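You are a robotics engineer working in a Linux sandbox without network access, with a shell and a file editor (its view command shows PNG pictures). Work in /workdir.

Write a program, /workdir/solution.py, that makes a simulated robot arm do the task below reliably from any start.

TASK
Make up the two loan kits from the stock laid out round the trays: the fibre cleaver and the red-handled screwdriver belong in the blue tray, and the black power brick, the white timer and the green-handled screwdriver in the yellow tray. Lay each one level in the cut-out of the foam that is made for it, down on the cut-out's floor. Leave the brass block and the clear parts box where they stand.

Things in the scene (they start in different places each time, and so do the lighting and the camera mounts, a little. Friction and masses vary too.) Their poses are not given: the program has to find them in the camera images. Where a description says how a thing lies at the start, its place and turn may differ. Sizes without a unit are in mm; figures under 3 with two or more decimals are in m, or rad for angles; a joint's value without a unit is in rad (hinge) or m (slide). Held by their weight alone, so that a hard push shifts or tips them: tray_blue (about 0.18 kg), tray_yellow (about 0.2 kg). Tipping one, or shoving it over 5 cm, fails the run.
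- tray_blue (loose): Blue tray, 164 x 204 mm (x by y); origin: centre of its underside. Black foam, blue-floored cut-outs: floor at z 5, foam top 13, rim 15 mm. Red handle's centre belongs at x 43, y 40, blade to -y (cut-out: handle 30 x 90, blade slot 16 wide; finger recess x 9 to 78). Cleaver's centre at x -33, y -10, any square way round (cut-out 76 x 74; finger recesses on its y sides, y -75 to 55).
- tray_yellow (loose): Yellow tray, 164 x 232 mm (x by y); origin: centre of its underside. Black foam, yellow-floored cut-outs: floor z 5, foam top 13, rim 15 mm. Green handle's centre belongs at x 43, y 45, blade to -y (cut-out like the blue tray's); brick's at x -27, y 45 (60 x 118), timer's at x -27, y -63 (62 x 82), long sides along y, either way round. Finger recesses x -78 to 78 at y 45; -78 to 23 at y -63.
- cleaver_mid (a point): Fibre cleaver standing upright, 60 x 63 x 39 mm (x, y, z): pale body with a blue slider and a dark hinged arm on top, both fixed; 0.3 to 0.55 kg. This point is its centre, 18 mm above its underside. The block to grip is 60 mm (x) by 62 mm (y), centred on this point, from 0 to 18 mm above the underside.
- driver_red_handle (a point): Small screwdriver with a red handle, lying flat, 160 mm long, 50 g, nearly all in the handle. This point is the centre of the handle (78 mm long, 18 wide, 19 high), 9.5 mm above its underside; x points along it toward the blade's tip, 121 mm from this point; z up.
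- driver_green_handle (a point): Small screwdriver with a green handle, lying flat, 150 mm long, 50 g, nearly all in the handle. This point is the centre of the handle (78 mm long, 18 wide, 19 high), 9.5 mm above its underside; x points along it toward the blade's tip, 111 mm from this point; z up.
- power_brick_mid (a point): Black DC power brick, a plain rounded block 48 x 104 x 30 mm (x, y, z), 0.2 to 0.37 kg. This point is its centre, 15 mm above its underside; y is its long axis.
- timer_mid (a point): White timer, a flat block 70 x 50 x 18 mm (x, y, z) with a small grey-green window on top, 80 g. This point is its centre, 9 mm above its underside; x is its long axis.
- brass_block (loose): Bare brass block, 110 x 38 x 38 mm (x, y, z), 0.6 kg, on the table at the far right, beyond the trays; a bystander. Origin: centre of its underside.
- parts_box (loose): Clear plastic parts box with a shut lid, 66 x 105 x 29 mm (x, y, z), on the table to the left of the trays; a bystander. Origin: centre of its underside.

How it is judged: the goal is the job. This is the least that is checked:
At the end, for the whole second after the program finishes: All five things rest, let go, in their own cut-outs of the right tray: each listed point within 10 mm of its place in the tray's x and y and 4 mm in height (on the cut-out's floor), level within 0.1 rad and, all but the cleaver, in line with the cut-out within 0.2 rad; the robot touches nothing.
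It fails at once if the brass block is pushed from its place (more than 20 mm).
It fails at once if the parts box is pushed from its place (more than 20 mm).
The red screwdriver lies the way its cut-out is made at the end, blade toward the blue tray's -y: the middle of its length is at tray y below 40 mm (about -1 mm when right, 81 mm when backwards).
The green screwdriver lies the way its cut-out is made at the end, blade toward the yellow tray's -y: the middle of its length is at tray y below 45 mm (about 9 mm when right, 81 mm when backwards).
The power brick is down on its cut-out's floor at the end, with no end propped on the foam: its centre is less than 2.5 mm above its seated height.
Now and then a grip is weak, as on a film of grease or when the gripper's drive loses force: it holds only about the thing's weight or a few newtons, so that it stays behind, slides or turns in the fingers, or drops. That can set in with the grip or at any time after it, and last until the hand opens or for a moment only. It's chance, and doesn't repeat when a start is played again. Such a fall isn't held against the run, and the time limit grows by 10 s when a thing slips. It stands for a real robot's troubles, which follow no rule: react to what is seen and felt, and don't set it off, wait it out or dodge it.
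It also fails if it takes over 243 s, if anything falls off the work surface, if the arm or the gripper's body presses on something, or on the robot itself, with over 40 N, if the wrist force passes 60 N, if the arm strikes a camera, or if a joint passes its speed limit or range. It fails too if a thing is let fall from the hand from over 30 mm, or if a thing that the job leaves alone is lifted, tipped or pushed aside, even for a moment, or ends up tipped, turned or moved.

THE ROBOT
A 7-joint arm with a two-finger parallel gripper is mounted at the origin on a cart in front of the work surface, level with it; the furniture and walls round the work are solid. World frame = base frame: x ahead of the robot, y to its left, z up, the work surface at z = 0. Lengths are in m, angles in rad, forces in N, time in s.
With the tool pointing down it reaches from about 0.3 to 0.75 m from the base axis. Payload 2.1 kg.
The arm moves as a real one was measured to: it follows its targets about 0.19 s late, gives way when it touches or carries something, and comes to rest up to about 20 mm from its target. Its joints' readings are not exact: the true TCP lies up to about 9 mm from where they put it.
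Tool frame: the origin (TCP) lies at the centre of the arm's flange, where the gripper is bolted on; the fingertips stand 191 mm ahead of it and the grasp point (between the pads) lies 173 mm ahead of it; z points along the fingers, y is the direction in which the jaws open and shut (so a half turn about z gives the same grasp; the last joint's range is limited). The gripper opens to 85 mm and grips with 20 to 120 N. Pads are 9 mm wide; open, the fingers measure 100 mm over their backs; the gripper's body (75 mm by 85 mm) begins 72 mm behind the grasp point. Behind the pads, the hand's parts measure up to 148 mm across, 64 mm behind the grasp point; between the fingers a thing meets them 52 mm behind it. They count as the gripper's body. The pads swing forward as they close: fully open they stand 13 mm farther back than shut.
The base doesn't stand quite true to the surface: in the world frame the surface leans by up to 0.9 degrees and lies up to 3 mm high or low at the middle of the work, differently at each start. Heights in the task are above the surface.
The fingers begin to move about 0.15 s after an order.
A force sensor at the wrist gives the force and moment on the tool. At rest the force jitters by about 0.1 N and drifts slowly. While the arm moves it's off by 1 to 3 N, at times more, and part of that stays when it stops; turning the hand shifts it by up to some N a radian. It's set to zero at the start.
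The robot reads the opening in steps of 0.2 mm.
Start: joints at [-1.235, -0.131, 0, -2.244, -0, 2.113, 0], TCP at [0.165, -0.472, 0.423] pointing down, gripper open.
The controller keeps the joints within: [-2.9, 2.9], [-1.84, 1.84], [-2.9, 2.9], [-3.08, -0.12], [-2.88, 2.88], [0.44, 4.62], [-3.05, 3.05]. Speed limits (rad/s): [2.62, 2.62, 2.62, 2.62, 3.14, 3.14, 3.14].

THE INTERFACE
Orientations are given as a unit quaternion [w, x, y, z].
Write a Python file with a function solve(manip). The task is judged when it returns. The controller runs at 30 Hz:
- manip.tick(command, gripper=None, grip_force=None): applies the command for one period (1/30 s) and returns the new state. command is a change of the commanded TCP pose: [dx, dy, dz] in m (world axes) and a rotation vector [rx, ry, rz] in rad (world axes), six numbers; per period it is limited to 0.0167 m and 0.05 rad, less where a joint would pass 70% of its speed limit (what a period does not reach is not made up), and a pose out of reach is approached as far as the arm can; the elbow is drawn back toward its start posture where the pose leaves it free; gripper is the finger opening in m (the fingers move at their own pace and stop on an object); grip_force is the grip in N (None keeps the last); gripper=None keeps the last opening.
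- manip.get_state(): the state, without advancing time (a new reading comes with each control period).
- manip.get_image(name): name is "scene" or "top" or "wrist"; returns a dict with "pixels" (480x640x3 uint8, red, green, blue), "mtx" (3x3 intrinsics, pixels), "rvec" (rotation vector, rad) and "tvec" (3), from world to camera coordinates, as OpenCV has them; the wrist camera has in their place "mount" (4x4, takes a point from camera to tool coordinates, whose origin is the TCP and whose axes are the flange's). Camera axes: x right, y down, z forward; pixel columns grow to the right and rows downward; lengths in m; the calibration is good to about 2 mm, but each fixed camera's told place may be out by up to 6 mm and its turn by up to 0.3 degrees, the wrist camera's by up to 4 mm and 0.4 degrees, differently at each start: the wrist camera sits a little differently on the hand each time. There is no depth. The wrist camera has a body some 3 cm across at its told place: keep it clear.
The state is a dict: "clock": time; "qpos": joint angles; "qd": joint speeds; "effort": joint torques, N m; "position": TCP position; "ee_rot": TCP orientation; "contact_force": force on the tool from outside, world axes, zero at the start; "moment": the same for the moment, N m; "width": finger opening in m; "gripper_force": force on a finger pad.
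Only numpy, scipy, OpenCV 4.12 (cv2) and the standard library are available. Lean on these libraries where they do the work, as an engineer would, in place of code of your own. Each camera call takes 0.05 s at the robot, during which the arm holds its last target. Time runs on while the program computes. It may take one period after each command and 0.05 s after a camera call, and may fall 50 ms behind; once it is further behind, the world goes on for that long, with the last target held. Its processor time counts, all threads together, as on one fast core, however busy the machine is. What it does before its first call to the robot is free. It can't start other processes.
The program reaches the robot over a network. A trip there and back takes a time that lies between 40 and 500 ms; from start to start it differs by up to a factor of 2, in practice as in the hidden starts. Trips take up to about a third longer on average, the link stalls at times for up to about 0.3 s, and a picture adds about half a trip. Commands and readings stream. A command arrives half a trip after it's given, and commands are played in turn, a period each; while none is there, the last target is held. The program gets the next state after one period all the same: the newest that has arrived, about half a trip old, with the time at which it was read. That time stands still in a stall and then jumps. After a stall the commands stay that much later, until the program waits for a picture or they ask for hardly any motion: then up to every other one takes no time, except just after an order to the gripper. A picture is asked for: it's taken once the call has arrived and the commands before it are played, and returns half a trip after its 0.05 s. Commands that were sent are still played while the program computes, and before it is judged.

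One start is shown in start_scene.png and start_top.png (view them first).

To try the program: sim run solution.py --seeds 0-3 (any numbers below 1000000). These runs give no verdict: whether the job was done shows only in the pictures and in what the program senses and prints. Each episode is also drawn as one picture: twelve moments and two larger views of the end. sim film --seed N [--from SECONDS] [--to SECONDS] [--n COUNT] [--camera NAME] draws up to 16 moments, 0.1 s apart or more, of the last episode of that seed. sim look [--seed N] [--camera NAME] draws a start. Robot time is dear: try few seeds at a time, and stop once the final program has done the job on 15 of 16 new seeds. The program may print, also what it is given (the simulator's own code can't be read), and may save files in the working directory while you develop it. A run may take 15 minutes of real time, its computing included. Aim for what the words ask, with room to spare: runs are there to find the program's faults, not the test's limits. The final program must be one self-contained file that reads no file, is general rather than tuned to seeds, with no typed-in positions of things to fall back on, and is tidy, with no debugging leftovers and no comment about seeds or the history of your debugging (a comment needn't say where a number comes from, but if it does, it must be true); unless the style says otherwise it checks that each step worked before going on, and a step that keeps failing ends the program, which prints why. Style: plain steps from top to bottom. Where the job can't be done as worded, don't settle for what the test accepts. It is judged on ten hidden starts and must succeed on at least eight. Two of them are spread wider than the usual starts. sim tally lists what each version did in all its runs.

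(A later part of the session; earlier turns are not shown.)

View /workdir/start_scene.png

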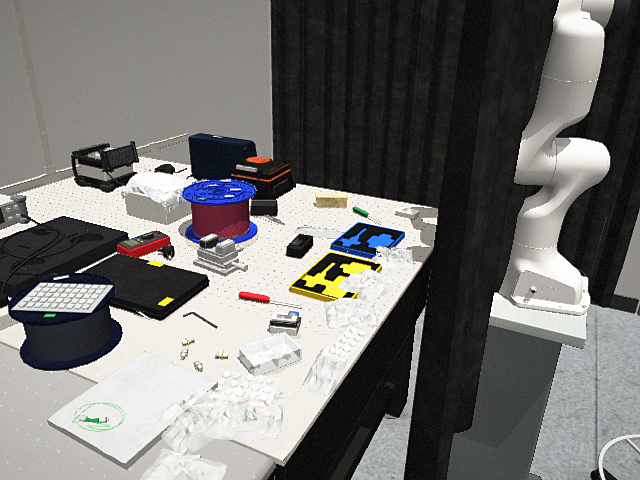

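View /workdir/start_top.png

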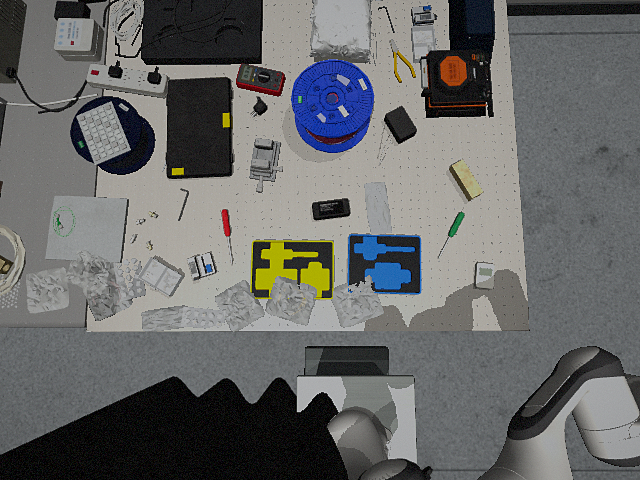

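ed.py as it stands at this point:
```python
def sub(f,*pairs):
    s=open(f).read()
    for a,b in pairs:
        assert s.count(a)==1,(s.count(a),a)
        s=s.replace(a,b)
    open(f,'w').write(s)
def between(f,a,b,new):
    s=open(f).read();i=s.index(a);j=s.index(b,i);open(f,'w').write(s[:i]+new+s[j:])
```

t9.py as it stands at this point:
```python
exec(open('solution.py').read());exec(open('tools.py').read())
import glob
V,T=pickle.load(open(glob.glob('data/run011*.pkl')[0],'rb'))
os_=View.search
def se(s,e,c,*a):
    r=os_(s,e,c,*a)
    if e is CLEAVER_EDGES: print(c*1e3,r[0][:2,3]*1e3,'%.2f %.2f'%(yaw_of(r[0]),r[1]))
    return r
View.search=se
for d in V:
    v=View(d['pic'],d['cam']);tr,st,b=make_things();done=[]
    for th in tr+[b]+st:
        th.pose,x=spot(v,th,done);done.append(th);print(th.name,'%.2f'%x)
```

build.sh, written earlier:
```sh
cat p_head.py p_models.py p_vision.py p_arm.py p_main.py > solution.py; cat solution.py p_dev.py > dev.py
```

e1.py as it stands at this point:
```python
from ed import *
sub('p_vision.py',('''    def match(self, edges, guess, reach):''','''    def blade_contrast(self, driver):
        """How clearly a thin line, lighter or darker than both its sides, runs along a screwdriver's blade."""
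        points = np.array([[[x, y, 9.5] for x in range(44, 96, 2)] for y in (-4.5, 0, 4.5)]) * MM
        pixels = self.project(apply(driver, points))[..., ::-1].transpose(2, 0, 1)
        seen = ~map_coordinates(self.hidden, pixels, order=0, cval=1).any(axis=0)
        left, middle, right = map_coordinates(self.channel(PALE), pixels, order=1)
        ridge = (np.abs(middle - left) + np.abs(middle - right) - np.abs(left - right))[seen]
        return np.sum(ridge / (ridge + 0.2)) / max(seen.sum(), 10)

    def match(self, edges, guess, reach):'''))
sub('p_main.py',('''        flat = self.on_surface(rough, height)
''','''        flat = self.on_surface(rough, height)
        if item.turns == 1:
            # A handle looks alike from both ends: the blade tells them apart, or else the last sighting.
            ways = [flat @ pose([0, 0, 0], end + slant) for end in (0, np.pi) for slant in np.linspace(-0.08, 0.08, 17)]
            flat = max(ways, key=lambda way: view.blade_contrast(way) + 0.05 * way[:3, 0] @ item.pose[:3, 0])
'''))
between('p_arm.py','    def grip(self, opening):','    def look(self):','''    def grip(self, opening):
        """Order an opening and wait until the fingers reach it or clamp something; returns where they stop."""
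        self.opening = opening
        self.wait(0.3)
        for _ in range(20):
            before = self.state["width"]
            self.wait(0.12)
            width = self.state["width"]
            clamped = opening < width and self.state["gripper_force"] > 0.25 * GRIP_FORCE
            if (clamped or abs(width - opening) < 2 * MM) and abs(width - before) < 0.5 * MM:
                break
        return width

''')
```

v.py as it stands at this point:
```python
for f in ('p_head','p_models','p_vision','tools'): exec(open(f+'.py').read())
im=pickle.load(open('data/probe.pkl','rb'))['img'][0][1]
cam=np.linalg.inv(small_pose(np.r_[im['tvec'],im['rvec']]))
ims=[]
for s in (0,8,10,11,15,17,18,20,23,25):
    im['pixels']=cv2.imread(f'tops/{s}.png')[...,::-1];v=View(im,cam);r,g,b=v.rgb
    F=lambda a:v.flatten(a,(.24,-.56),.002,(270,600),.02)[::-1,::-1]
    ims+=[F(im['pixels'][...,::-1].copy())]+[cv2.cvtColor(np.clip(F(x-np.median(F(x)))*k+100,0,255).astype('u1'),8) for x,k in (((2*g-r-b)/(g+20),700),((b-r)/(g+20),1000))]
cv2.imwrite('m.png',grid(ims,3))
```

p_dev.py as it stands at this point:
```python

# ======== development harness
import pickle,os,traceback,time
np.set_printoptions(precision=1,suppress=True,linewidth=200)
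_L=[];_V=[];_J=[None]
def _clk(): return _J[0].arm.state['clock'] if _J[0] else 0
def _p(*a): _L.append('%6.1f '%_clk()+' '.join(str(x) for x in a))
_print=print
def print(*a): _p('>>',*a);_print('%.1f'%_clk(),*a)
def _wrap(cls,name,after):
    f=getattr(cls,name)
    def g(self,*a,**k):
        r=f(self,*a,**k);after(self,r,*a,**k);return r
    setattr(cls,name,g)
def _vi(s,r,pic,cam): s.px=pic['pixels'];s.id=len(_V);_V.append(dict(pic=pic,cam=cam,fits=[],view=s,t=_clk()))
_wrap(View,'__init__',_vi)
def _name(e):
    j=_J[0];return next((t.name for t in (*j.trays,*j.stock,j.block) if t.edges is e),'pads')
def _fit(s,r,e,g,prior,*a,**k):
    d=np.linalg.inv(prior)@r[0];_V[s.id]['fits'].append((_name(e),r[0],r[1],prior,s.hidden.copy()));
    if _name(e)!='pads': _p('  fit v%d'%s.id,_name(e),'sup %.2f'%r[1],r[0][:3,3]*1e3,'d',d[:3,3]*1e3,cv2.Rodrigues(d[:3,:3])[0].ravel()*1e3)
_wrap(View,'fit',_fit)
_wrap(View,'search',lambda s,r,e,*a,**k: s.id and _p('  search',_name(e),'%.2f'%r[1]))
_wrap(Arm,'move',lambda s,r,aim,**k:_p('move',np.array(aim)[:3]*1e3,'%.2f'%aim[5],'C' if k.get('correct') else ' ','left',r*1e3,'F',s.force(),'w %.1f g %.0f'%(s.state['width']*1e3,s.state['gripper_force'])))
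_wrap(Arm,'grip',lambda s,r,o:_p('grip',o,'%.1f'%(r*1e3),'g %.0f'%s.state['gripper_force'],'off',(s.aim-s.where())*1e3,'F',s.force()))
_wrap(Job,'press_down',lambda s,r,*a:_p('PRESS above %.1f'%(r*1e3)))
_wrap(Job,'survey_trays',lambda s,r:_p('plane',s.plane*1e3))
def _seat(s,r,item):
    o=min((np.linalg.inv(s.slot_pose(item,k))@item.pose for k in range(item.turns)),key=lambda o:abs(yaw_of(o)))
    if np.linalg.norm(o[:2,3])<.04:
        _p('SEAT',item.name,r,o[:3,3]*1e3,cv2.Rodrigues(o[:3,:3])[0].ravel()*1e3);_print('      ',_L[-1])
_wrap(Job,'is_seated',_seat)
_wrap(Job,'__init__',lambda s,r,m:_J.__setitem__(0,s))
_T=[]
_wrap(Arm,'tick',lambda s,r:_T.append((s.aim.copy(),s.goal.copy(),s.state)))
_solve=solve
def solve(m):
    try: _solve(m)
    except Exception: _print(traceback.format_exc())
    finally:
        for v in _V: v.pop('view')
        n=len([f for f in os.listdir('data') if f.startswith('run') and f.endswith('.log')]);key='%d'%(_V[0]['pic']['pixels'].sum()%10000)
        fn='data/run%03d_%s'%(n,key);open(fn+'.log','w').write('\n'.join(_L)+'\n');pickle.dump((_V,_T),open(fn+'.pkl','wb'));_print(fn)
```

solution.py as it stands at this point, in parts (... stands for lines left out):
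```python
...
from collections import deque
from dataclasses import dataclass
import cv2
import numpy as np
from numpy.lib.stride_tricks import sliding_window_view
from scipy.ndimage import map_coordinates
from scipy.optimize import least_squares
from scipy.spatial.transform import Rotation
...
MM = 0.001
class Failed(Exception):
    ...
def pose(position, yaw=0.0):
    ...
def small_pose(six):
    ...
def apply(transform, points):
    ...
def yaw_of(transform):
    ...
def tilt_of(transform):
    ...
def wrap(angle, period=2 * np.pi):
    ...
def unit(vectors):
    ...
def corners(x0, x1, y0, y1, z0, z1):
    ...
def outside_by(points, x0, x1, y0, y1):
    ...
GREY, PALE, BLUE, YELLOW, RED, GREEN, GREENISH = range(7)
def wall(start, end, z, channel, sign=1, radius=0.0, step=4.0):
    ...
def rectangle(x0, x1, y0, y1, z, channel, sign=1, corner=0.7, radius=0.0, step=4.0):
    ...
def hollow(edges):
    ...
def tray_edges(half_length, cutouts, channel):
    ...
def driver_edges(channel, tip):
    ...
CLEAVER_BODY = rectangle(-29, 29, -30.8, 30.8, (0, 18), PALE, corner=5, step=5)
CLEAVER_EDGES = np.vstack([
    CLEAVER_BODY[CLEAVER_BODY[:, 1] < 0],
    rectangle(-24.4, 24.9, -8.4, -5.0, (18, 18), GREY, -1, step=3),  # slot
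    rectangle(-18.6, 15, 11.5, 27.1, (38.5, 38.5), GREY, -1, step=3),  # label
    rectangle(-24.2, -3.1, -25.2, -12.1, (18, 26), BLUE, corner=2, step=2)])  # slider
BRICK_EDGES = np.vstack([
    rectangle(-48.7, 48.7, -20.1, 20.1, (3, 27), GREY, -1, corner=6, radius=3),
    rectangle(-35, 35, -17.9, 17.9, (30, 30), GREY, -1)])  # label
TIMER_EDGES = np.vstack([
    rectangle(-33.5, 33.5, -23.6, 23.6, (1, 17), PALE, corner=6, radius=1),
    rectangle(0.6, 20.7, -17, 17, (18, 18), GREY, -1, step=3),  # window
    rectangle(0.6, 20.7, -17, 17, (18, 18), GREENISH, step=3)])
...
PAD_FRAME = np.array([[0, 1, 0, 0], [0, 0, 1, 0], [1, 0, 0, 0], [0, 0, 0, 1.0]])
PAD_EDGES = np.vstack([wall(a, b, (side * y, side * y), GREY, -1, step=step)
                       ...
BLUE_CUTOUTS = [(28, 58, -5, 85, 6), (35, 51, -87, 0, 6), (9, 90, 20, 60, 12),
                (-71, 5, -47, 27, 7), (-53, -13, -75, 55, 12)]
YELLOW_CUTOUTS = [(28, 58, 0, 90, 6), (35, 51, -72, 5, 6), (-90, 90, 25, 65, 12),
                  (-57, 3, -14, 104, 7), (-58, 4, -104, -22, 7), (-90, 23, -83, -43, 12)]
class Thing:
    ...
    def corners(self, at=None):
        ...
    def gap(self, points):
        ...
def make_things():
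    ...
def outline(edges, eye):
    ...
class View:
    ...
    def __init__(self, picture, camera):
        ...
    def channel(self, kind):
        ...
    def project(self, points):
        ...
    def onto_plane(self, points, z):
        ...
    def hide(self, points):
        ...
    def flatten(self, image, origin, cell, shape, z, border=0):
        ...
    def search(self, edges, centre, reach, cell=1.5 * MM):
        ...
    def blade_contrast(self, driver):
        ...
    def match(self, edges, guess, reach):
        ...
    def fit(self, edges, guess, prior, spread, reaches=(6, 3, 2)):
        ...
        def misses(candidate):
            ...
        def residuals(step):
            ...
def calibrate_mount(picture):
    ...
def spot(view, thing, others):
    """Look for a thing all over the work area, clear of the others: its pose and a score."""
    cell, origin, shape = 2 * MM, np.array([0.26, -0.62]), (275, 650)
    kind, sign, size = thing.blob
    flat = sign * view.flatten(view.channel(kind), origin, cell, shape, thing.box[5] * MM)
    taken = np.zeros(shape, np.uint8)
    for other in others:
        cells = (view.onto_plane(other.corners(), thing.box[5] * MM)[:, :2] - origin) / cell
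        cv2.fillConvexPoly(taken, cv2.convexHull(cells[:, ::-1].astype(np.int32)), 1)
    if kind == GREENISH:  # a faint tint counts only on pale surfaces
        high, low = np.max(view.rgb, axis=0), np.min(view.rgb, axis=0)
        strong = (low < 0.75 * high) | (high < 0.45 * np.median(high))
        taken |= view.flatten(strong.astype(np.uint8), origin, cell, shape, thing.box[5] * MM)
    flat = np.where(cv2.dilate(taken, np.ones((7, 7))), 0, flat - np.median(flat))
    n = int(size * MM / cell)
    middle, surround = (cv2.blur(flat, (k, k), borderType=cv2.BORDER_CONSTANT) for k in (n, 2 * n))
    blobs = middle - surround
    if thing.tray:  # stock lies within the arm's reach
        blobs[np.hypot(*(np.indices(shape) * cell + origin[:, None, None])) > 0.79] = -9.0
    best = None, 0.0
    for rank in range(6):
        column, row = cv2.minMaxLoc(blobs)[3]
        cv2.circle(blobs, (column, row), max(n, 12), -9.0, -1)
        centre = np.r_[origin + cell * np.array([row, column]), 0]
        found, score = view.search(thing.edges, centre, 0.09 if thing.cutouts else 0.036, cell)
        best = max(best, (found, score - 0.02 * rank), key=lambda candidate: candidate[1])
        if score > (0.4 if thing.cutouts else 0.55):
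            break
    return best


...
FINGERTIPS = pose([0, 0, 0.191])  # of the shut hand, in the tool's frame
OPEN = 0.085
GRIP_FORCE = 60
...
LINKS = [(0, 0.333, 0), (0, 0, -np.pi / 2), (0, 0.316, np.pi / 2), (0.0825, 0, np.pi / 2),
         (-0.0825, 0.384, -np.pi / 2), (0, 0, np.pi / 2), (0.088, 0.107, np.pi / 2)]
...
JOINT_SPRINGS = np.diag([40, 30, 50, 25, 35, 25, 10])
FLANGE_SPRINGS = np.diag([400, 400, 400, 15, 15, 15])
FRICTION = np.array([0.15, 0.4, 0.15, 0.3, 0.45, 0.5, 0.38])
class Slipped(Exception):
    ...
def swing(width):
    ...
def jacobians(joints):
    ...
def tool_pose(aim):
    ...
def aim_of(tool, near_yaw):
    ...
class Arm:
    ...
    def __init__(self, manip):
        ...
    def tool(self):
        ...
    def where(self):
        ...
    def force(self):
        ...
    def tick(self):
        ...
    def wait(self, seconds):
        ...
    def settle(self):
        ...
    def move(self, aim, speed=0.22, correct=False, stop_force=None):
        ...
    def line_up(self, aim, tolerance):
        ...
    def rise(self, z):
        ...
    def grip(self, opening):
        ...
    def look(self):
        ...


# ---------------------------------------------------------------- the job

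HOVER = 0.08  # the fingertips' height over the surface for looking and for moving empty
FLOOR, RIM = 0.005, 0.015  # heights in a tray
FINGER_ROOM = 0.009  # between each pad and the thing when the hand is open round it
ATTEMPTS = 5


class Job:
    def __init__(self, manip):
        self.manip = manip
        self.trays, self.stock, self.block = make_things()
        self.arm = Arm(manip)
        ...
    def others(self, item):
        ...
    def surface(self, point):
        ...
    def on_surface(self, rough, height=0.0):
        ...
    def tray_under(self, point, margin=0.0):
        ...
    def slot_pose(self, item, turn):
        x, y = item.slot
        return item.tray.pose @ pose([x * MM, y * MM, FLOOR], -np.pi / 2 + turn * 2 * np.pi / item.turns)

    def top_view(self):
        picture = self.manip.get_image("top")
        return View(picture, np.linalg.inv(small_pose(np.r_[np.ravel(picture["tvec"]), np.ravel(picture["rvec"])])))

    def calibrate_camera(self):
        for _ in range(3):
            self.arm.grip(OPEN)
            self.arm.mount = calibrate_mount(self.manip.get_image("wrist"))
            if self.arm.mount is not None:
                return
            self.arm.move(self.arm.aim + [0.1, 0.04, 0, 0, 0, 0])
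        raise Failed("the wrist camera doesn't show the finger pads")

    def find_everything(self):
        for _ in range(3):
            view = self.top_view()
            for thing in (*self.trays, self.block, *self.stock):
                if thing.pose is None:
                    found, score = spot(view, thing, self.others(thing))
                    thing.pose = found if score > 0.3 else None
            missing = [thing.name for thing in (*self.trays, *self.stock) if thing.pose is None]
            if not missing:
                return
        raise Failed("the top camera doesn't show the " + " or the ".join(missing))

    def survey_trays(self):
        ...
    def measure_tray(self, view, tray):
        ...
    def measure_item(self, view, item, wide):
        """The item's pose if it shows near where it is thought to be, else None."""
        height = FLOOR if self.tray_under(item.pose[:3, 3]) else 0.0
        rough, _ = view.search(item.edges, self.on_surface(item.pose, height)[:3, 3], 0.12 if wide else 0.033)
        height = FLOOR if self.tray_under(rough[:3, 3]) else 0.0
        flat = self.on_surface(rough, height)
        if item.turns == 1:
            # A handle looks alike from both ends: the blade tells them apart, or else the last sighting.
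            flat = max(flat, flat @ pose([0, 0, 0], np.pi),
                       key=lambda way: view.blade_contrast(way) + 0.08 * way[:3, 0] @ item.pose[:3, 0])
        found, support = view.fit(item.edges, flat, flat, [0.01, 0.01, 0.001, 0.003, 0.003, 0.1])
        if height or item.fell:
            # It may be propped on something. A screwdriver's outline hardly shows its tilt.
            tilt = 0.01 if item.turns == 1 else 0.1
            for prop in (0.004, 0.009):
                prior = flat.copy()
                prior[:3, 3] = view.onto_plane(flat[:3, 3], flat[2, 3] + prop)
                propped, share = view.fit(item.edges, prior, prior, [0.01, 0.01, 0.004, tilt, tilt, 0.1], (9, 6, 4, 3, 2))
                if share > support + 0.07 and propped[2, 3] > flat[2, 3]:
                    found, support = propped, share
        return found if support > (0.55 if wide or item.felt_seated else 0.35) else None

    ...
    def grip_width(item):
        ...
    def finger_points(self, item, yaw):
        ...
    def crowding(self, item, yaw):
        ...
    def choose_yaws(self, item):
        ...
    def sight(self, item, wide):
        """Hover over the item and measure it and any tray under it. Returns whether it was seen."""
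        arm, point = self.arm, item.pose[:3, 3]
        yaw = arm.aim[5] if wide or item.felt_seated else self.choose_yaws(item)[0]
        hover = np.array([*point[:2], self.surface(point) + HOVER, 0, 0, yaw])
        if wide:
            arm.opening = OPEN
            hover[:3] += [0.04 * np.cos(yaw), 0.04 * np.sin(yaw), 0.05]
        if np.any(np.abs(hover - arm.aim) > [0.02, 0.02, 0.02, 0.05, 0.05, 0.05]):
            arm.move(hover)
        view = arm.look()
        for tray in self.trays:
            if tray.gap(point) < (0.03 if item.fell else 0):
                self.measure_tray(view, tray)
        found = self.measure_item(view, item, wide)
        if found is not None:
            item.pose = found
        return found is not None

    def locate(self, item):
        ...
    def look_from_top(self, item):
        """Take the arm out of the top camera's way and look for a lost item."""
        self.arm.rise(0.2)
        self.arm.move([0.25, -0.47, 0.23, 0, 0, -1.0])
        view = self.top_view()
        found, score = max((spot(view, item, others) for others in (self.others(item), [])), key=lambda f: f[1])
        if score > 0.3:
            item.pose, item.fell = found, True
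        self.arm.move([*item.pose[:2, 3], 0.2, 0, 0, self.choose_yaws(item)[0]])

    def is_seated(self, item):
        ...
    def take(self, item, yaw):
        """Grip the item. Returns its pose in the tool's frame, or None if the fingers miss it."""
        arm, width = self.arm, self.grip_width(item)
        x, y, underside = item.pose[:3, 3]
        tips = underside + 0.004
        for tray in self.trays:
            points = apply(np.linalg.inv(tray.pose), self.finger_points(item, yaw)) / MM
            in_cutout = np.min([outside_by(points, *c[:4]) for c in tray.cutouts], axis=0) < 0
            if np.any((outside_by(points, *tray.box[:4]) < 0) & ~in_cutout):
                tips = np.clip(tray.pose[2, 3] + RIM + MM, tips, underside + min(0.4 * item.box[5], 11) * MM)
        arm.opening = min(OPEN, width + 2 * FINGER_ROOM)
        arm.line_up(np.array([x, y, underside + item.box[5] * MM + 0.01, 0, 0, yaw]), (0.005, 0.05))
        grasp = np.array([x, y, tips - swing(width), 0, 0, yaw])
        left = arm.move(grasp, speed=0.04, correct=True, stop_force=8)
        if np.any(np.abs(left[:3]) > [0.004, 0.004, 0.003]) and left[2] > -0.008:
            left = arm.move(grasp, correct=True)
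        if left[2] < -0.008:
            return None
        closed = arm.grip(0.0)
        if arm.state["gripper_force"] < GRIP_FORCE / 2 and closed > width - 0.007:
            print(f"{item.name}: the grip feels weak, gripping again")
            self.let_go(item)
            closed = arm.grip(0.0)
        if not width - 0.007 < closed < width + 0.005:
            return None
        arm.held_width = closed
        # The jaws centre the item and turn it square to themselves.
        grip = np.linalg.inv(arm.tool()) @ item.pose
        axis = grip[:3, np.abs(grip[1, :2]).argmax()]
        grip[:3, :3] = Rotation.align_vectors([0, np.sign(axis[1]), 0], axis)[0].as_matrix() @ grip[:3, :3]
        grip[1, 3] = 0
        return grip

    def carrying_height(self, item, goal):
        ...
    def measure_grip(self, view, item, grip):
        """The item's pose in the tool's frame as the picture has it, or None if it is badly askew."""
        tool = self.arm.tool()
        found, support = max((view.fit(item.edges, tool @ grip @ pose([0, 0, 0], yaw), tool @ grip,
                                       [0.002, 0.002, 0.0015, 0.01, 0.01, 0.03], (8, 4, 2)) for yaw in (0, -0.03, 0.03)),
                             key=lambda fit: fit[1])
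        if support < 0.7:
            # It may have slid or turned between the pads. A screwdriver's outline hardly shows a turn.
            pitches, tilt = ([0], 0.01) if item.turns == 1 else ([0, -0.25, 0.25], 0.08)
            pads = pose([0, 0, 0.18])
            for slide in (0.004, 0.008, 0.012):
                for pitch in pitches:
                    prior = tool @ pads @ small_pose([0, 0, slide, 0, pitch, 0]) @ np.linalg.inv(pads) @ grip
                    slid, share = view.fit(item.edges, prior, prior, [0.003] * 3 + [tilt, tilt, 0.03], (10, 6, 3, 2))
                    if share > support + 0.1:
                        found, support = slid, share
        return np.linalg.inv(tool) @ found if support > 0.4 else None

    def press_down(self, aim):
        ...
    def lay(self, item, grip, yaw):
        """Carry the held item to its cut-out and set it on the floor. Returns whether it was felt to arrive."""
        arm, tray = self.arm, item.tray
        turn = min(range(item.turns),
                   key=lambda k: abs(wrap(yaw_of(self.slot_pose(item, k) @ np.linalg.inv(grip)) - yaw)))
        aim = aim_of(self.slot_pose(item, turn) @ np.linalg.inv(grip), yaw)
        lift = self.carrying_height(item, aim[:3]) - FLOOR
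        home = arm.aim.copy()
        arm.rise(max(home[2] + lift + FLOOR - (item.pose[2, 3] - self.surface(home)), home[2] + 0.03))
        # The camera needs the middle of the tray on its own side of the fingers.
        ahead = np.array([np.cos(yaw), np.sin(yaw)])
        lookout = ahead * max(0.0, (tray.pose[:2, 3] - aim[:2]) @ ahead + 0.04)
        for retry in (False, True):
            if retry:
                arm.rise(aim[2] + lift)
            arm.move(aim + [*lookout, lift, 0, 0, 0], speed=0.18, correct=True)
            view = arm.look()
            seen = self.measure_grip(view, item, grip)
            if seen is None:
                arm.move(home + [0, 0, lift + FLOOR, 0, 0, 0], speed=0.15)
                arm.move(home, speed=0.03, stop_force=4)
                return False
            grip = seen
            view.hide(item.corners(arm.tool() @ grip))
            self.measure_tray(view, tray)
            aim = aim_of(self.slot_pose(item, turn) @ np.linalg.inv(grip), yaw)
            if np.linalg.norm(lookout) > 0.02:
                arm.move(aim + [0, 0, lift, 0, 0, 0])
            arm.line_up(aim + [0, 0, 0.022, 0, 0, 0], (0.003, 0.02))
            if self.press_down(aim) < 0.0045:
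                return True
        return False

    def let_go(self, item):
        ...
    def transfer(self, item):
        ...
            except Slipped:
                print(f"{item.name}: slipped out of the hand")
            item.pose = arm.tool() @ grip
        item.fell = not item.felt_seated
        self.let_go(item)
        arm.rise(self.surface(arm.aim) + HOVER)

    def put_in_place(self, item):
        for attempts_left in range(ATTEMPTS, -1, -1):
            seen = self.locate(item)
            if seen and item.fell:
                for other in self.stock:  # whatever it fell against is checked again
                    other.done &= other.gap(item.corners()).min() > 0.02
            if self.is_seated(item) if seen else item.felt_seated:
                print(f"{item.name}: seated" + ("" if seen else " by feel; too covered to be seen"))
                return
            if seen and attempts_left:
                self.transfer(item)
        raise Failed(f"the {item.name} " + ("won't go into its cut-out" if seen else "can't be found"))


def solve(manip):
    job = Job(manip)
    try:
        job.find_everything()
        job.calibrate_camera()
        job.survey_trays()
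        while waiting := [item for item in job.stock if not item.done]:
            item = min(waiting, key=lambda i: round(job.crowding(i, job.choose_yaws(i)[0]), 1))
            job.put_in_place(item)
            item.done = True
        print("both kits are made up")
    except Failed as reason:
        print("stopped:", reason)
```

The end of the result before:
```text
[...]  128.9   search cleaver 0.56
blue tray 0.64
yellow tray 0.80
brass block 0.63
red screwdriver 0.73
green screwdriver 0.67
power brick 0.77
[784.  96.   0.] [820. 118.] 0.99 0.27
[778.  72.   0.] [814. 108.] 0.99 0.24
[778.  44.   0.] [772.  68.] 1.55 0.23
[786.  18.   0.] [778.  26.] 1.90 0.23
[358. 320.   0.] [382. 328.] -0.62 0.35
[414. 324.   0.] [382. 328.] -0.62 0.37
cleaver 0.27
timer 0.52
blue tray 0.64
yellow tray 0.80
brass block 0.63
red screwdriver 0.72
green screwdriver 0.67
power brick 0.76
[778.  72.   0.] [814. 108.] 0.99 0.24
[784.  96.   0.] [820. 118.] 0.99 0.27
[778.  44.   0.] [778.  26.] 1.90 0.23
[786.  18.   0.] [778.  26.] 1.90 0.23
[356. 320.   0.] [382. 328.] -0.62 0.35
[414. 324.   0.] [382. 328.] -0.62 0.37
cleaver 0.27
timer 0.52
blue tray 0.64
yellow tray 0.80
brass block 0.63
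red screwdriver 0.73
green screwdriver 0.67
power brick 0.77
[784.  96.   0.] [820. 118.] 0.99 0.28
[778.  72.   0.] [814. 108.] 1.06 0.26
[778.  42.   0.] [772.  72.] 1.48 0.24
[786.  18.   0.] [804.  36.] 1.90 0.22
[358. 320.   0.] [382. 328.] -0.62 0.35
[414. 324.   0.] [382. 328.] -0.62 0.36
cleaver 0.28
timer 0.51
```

```bash
cd /workdir && cp solution.py prev.py && cat > e3.py <<'EOF'
from ed import *
sub('p_vision.py',('''    n = int(size * MM / cell)
''','''    n = int(size * MM / cell)
    flat = flat - np.maximum(cv2.morphologyEx(flat, cv2.MORPH_OPEN, np.ones((2 * n, 2 * n))), 0)  # too large
'''))
EOF
python3 e3.py; sh build.sh; python3 t9.py | head -12
cat > t6.py <<'EOF'
import sys
exec(open(sys.argv[1]).read());exec(open('tools.py').read())
from multiprocessing import Pool
np.set_printoptions(precision=2)
im=pickle.load(open('data/probe.pkl','rb'))['img'][0][1]
cam=np.linalg.inv(small_pose(np.r_[im['tvec'],im['rvec']]))
def f(s):
    im['pixels']=cv2.imread(f'tops/{s}.png')[...,::-1];v=View(im,cam);tr,st,b=make_things();done=[];o=[]
    for th in tr+[b]+st:
        th.pose,x=spot(v,th,done);done.append(th);o.append([x,yaw_of(th.pose),*th.pose[:2,3]])
    return o
A=np.array(Pool(4).map(f,range(160)));np.save(sys.argv[1]+'.npy',A)
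print(np.sort(A[...,0],0)[:4],np.argsort(A[...,0],0)[:4])
EOF
python3 t6.py prev.py; python3 t6.py solution.py; python3 -c "
import numpy as np
A=np.load('prev.py.npy');B=np.load('solution.py.npy')
for s,k in np.argwhere(np.linalg.norm(A[...,2:]-B[...,2:],axis=-1)>.008): print(s,k,A[s,k].round(2),B[s,k].round(2))"
```

```text
blue tray 0.64
yellow tray 0.80
brass block 0.63
red screwdriver 0.73
green screwdriver 0.67
power brick 0.77
[784.  96.   0.] [820. 118.] 0.99 0.27
[780.  36.   0.] [772.  68.] 1.55 0.23
[778.  68.   0.] [772.  68.] 1.55 0.23
[788.  12.   0.] [778.  26.] 1.90 0.23
[358. 320.   0.] [382. 328.] -0.62 0.35
[414. 324.   0.] [382. 328.] -0.62 0.37
[[0.43 0.5  0.37 0.6  0.51 0.54 0.36 0.4 ]
 [0.46 0.52 0.39 0.62 0.54 0.55 0.39 0.4 ]
 [0.49 0.54 0.46 0.63 0.54 0.55 0.41 0.4 ]
 [0.5  0.54 0.48 0.63 0.55 0.56 0.47 0.41]] [[143  19  39 100  21  90 117  95]
 [ 26   5 102  35  93 115  86  61]
 [ 15  31  98  73  83  71 108  64]
 [ 30  75  15 113  15 144 130  32]]
[[0.43 0.5  0.37 0.6  0.51 0.54 0.36 0.4 ]
 [0.46 0.52 0.39 0.62 0.54 0.55 0.39 0.4 ]
 [0.49 0.54 0.46 0.63 0.54 0.55 0.41 0.4 ]
 [0.5  0.54 0.48 0.63 0.55 0.56 0.47 0.41]] [[143  19  39 100  21  90 117  95]
 [ 26   5 102  35  93 115  86  61]
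 [ 15  31  98  73  83  71 108  64]
 [ 30  75  15 113  15 144 130  32]]
```

```bash
cd /workdir && cat > e3.py <<'EOF'
from ed import *
sub('p_vision.py',('''    flat = flat - np.maximum(cv2.morphologyEx(flat, cv2.MORPH_OPEN, np.ones((2 * n, 2 * n))), 0)  # too large
''',''),('''    blobs = middle - surround
''','''    blobs = middle - surround * (2.5 if size < 20 else 1)  # a small mark stands alone
'''),('max(n, 12)','max(n, 16)'))
EOF
python3 e3.py; sh build.sh; python3 t9.py | head -14
python3 t6.py solution.py; python3 -c "
import numpy as np
A=np.load('prev.py.npy');B=np.load('solution.py.npy')
for s,k in np.argwhere(np.linalg.norm(A[...,2:]-B[...,2:],axis=-1)>.008): print(s,k,A[s,k].round(2),B[s,k].round(2))"
```

```text
blue tray 0.64
yellow tray 0.80
brass block 0.63
red screwdriver 0.73
green screwdriver 0.67
power brick 0.77
[350. 322.   0.] [382. 328.] -0.62 0.35
[414. 324.   0.] [382. 328.] -0.62 0.37
[362. 368.   0.] [380. 332.] -0.48 0.27
[324. -64.   0.] [332. -62.] 1.62 0.27
[364. 230.   0.] [400. 240.] 3.02 0.25
[696. 232.   0.] [698. 254.] -1.53 0.21
cleaver 0.35
timer 0.52
[[0.43 0.5  0.37 0.6  0.51 0.54 0.36 0.4 ]
 [0.46 0.52 0.39 0.62 0.54 0.55 0.39 0.4 ]
 [0.49 0.54 0.46 0.63 0.54 0.55 0.41 0.4 ]
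 [0.5  0.54 0.48 0.63 0.55 0.56 0.47 0.41]] [[143  19  39 100  21  90 117  95]
 [ 26   5 102  35  93 115  86  61]
 [ 15  31  98  73  83  71 108  64]
 [ 30  75  15 113  15 144 130  32]]
```

```bash
cd /workdir && cat > e4.py <<'EOF'
from ed import *
sub('p_main.py',
('''ATTEMPTS = 5
''','''OUT_OF_VIEW = [0.25, -0.47, 0.23, 0, 0, -1.0]  # an aim that keeps the arm out of the top camera's way
ATTEMPTS = 5
'''),
('self.arm.move([0.25, -0.47, 0.23, 0, 0, -1.0])','self.arm.move(OUT_OF_VIEW)'),
('''    def calibrate_camera(self):
''','''    def calibrate_camera(self):
        """Find the wrist camera's mount, trying another backdrop if the pads don't stand out."""
'''),
('''    def find_everything(self):
''','''    def find_everything(self):
        """Get a rough pose for each thing from the top camera."""
'''),
('''    def put_in_place(self, item):
''','''    def put_in_place(self, item):
        """Locate and transfer the item until it is found to be seated."""
'''),
('''            if self.is_seated(item) if seen else item.felt_seated:
''','''            seated = self.is_seated(item) if seen else item.felt_seated
            if seated:
'''),
('''                propped, share = view.fit(item.edges, prior, prior, [0.01, 0.01, 0.004, tilt, tilt, 0.1], (9, 6, 4, 3, 2))
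''','''                spread = [0.01, 0.01, 0.004, tilt, tilt, 0.1]
                propped, share = view.fit(item.edges, prior, prior, spread, (9, 6, 4, 3, 2))
'''),
('''        found, support = max((view.fit(item.edges, tool @ grip @ pose([0, 0, 0], yaw), tool @ grip,
                                       [0.002, 0.002, 0.0015, 0.01, 0.01, 0.03], (8, 4, 2)) for yaw in (0, -0.03, 0.03)),
                             key=lambda fit: fit[1])
''','''        held, spread = tool @ grip, [0.002, 0.002, 0.0015, 0.01, 0.01, 0.03]
        fits = [view.fit(item.edges, held @ pose([0, 0, 0], yaw), held, spread, (8, 4, 2)) for yaw in (0, -0.03, 0.03)]
        found, support = max(fits, key=lambda fit: fit[1])
'''),
('''            if seen is None:
                arm.move(home +''','''            if seen is None:  # set it back where it was taken from
                arm.move(home +'''),
('''        for tray in self.trays:
            points = apply(np.linalg.inv(tray.pose), self''','''        for tray in self.trays:  # outside the cut-outs the fingers stay above the foam
            points = apply(np.linalg.inv(tray.pose), self'''),
('''        while waiting := [item for item in job.stock if not item.done]:
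''','''        while waiting := [item for item in job.stock if not item.done]:
            # The item with the most room for the fingers goes first.
'''))
sub('p_dev.py',("s.hidden.copy()));","_h(s)));"),("def _fit(","def _h(s):\n    F=_V[s.id]['fits'];return F[-1][4] if F and (F[-1][4]==s.hidden).all() else s.hidden.copy()\ndef _fit("))
EOF
python3 e4.py; sh build.sh; awk 'length>120{print FILENAME":"FNR": "length}' solution.py; python3 -m pyflakes solution.py 2>&1 | head; grep -n -i "seed\|debug\|todo" solution.py; wc -l solution.py
sim run dev.py --seeds 117 > out117.txt 2>&1 & sleep 20; sim run drops.py --seeds 72 > out72.txt 2>&1 & wait; cat out117.txt out72.txt
```

```text
913 solution.py
seed 117: ran (133.01 s, 2.51 s of it while the program computed)
  peaks (forces smoothed over 0.04 s; joint_speed as a share of its limit): {'wrist_N': 14.08, 'joint_speed': 0.49}
  printed:
             33.6 SEAT red screwdriver True [ 2.1 -2.1 -1.1] [ -1.1   2.4 -15.4]
    33.6 red screwdriver: seated
             57.4 SEAT green screwdriver True [ 1.5  0.5 -0.6] [9.8 6.3 3.2]
    57.4 green screwdriver: seated
             80.5 SEAT power brick True [ 1.2 -0.2  1.5] [-35.9 -22.2  -0.5]
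    80.5 power brick: seated
            106.4 SEAT cleaver True [2.6 1.5 0.6] [ 1.1  6.2 11.5]
    106.4 cleaver: seated
            130.9 SEAT timer True [1.2 0.2 0.6] [-6.5  7.3 -0.4]
    130.9 timer: seated
    130.9 both kits are made up
    data/run014_7717
seed 117 drawn, picture: /workdir/pics/film_17_117.png
1 run
seed 72: ran (172.05 s, 3.81 s of it while the program computed)
  peaks (forces smoothed over 0.04 s; joint_speed as a share of its limit): {'wrist_N': 12.27, 'joint_speed': 0.53}
  printed:
    plan [('cleaver', 0.05, 8), ('power brick', 0.03, 8), ('green screwdriver', 0.16, 8)]
             30.9 SEAT red screwdriver True [ 1.7  1.  -0.6] [ 7.6 11.4 -2.5]
    30.9 red screwdriver: seated
    43.3 green screwdriver: slipped out of the hand
             68.9 SEAT green screwdriver True [ 2.3  2.6 -0.7] [-4.5  6.3 -9.5]
    68.9 green screwdriver: seated
    80.3 power brick: slipped out of the hand
             88.0 SEAT power brick False [ 6.2 -0.9  1.3] [-21.1   5.9  25.6]
            102.5 SEAT power brick True [-1.   0.4  2.2] [-27.7   4.    3.1]
    102.5 power brick: seated
    118.1 cleaver: slipped out of the hand
            126.7 SEAT cleaver False [ 3.3 21.5  6.5] [142.9   2.2 162.5]
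            144.7 SEAT cleaver True [ 3.3 -2.7  1.2] [-39.4 -44.4 -12.9]
    144.7 cleaver: seated
            147.4 SEAT red screwdriver True [ 3.6  1.8 -1.7] [ 6.5 11.5  5.9]
    147.4 red screwdriver: seated
            170.3 SEAT timer True [0.8 1.1 1.2] [-13.1   0.1  -7.2]
    170.3 timer: seated
    170.3 both kits are made up
    data/run015_9410
seed 72 drawn, picture: /workdir/pics/film_18_72.png
1 run
```

View /workdir/pics/film_18_72.png

```bash
cd /workdir && md5sum solution.py; for s in 200 201 202 203; do sim run solution.py --seeds $s > f$s.txt 2>&1 & sleep 3; done; wait; cat f20[0-3].txt
```

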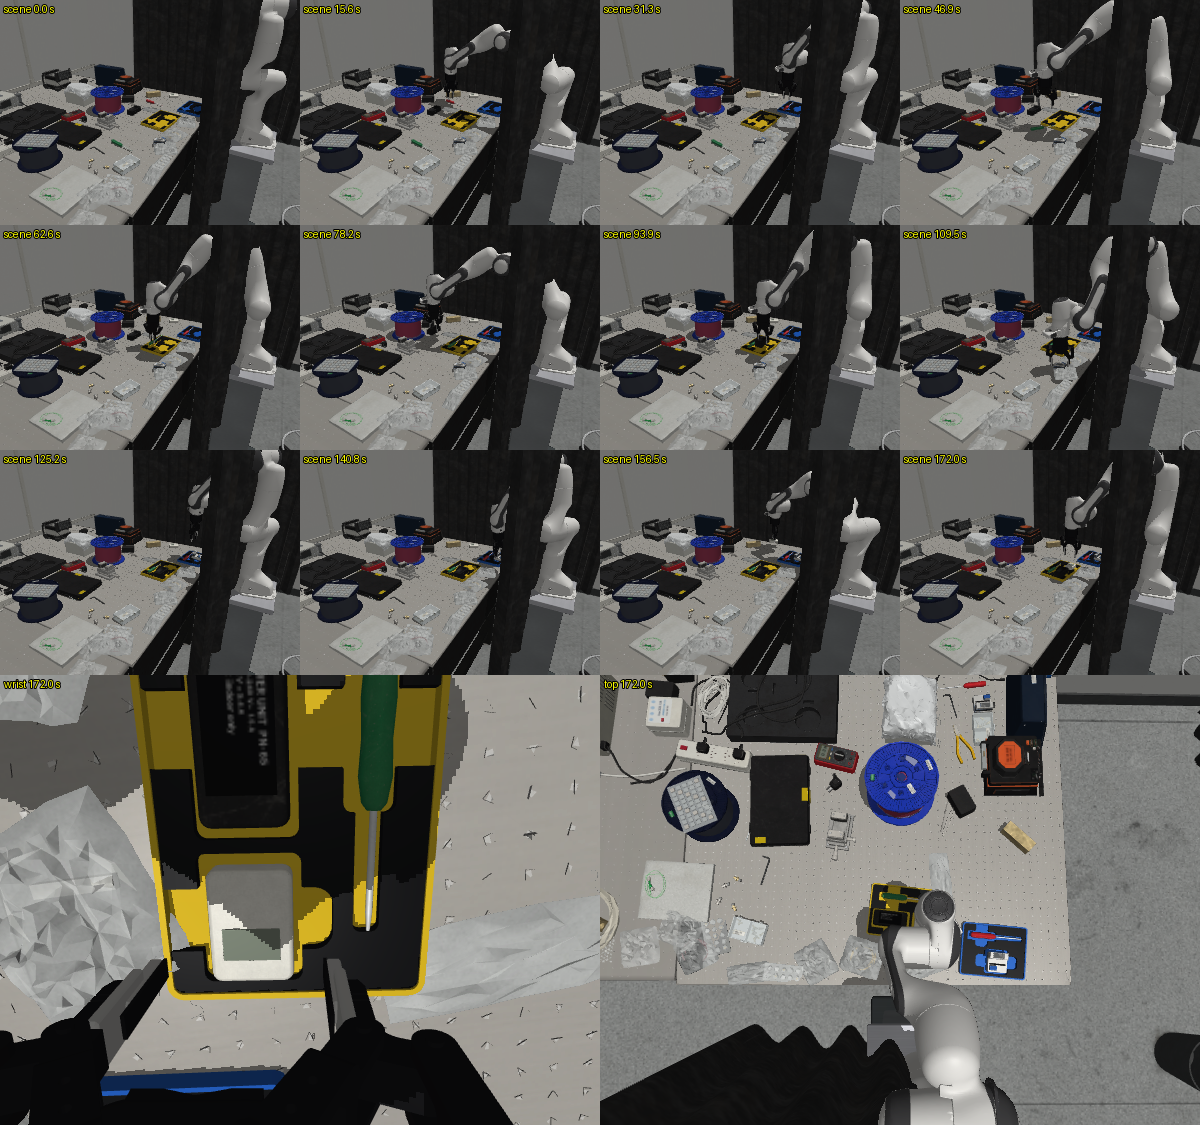

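```text
8a769280b3a26320fdce6f17f93868ef  solution.py
seed 200: ran (126.78 s, 2.02 s of it while the program computed)
  peaks (forces smoothed over 0.04 s; joint_speed as a share of its limit): {'wrist_N': 15.39, 'joint_speed': 0.45}
  printed:
    red screwdriver: seated
    green screwdriver: seated
    power brick: seated
    cleaver: seated
    timer: seated
    both kits are made up
seed 200 drawn, picture: /workdir/pics/film_19_200.png
1 run
seed 201: ran (121.2 s, 2.46 s of it while the program computed)
  peaks (forces smoothed over 0.04 s; joint_speed as a share of its limit): {'wrist_N': 11.76, 'joint_speed': 0.55}
  printed:
    red screwdriver: seated
    green screwdriver: seated
    power brick: seated
    cleaver: seated
    timer: seated
    both kits are made up
seed 201 drawn, picture: /workdir/pics/film_20_201.png
1 run
seed 202: ran (125.51 s, 2.87 s of it while the program computed)
  peaks (forces smoothed over 0.04 s; joint_speed as a share of its limit): {'wrist_N': 11.89, 'joint_speed': 0.45}
  printed:
    red screwdriver: the grip feels weak, gripping again
    red screwdriver: seated
    green screwdriver: seated
    power brick: seated
    cleaver: seated
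    timer: seated
    both kits are made up
seed 202 drawn, picture: /workdir/pics/film_21_202.png
1 run
seed 203: ran (127.84 s, 1.74 s of it while the program computed)
  peaks (forces smoothed over 0.04 s; joint_speed as a share of its limit): {'wrist_N': 10.28, 'joint_speed': 0.48}
  printed:
    red screwdriver: seated
    green screwdriver: seated
    power brick: seated
    cleaver: seated
    timer: seated
    both kits are made up
seed 203 drawn, picture: /workdir/pics/film_22_203.png
1 run
```

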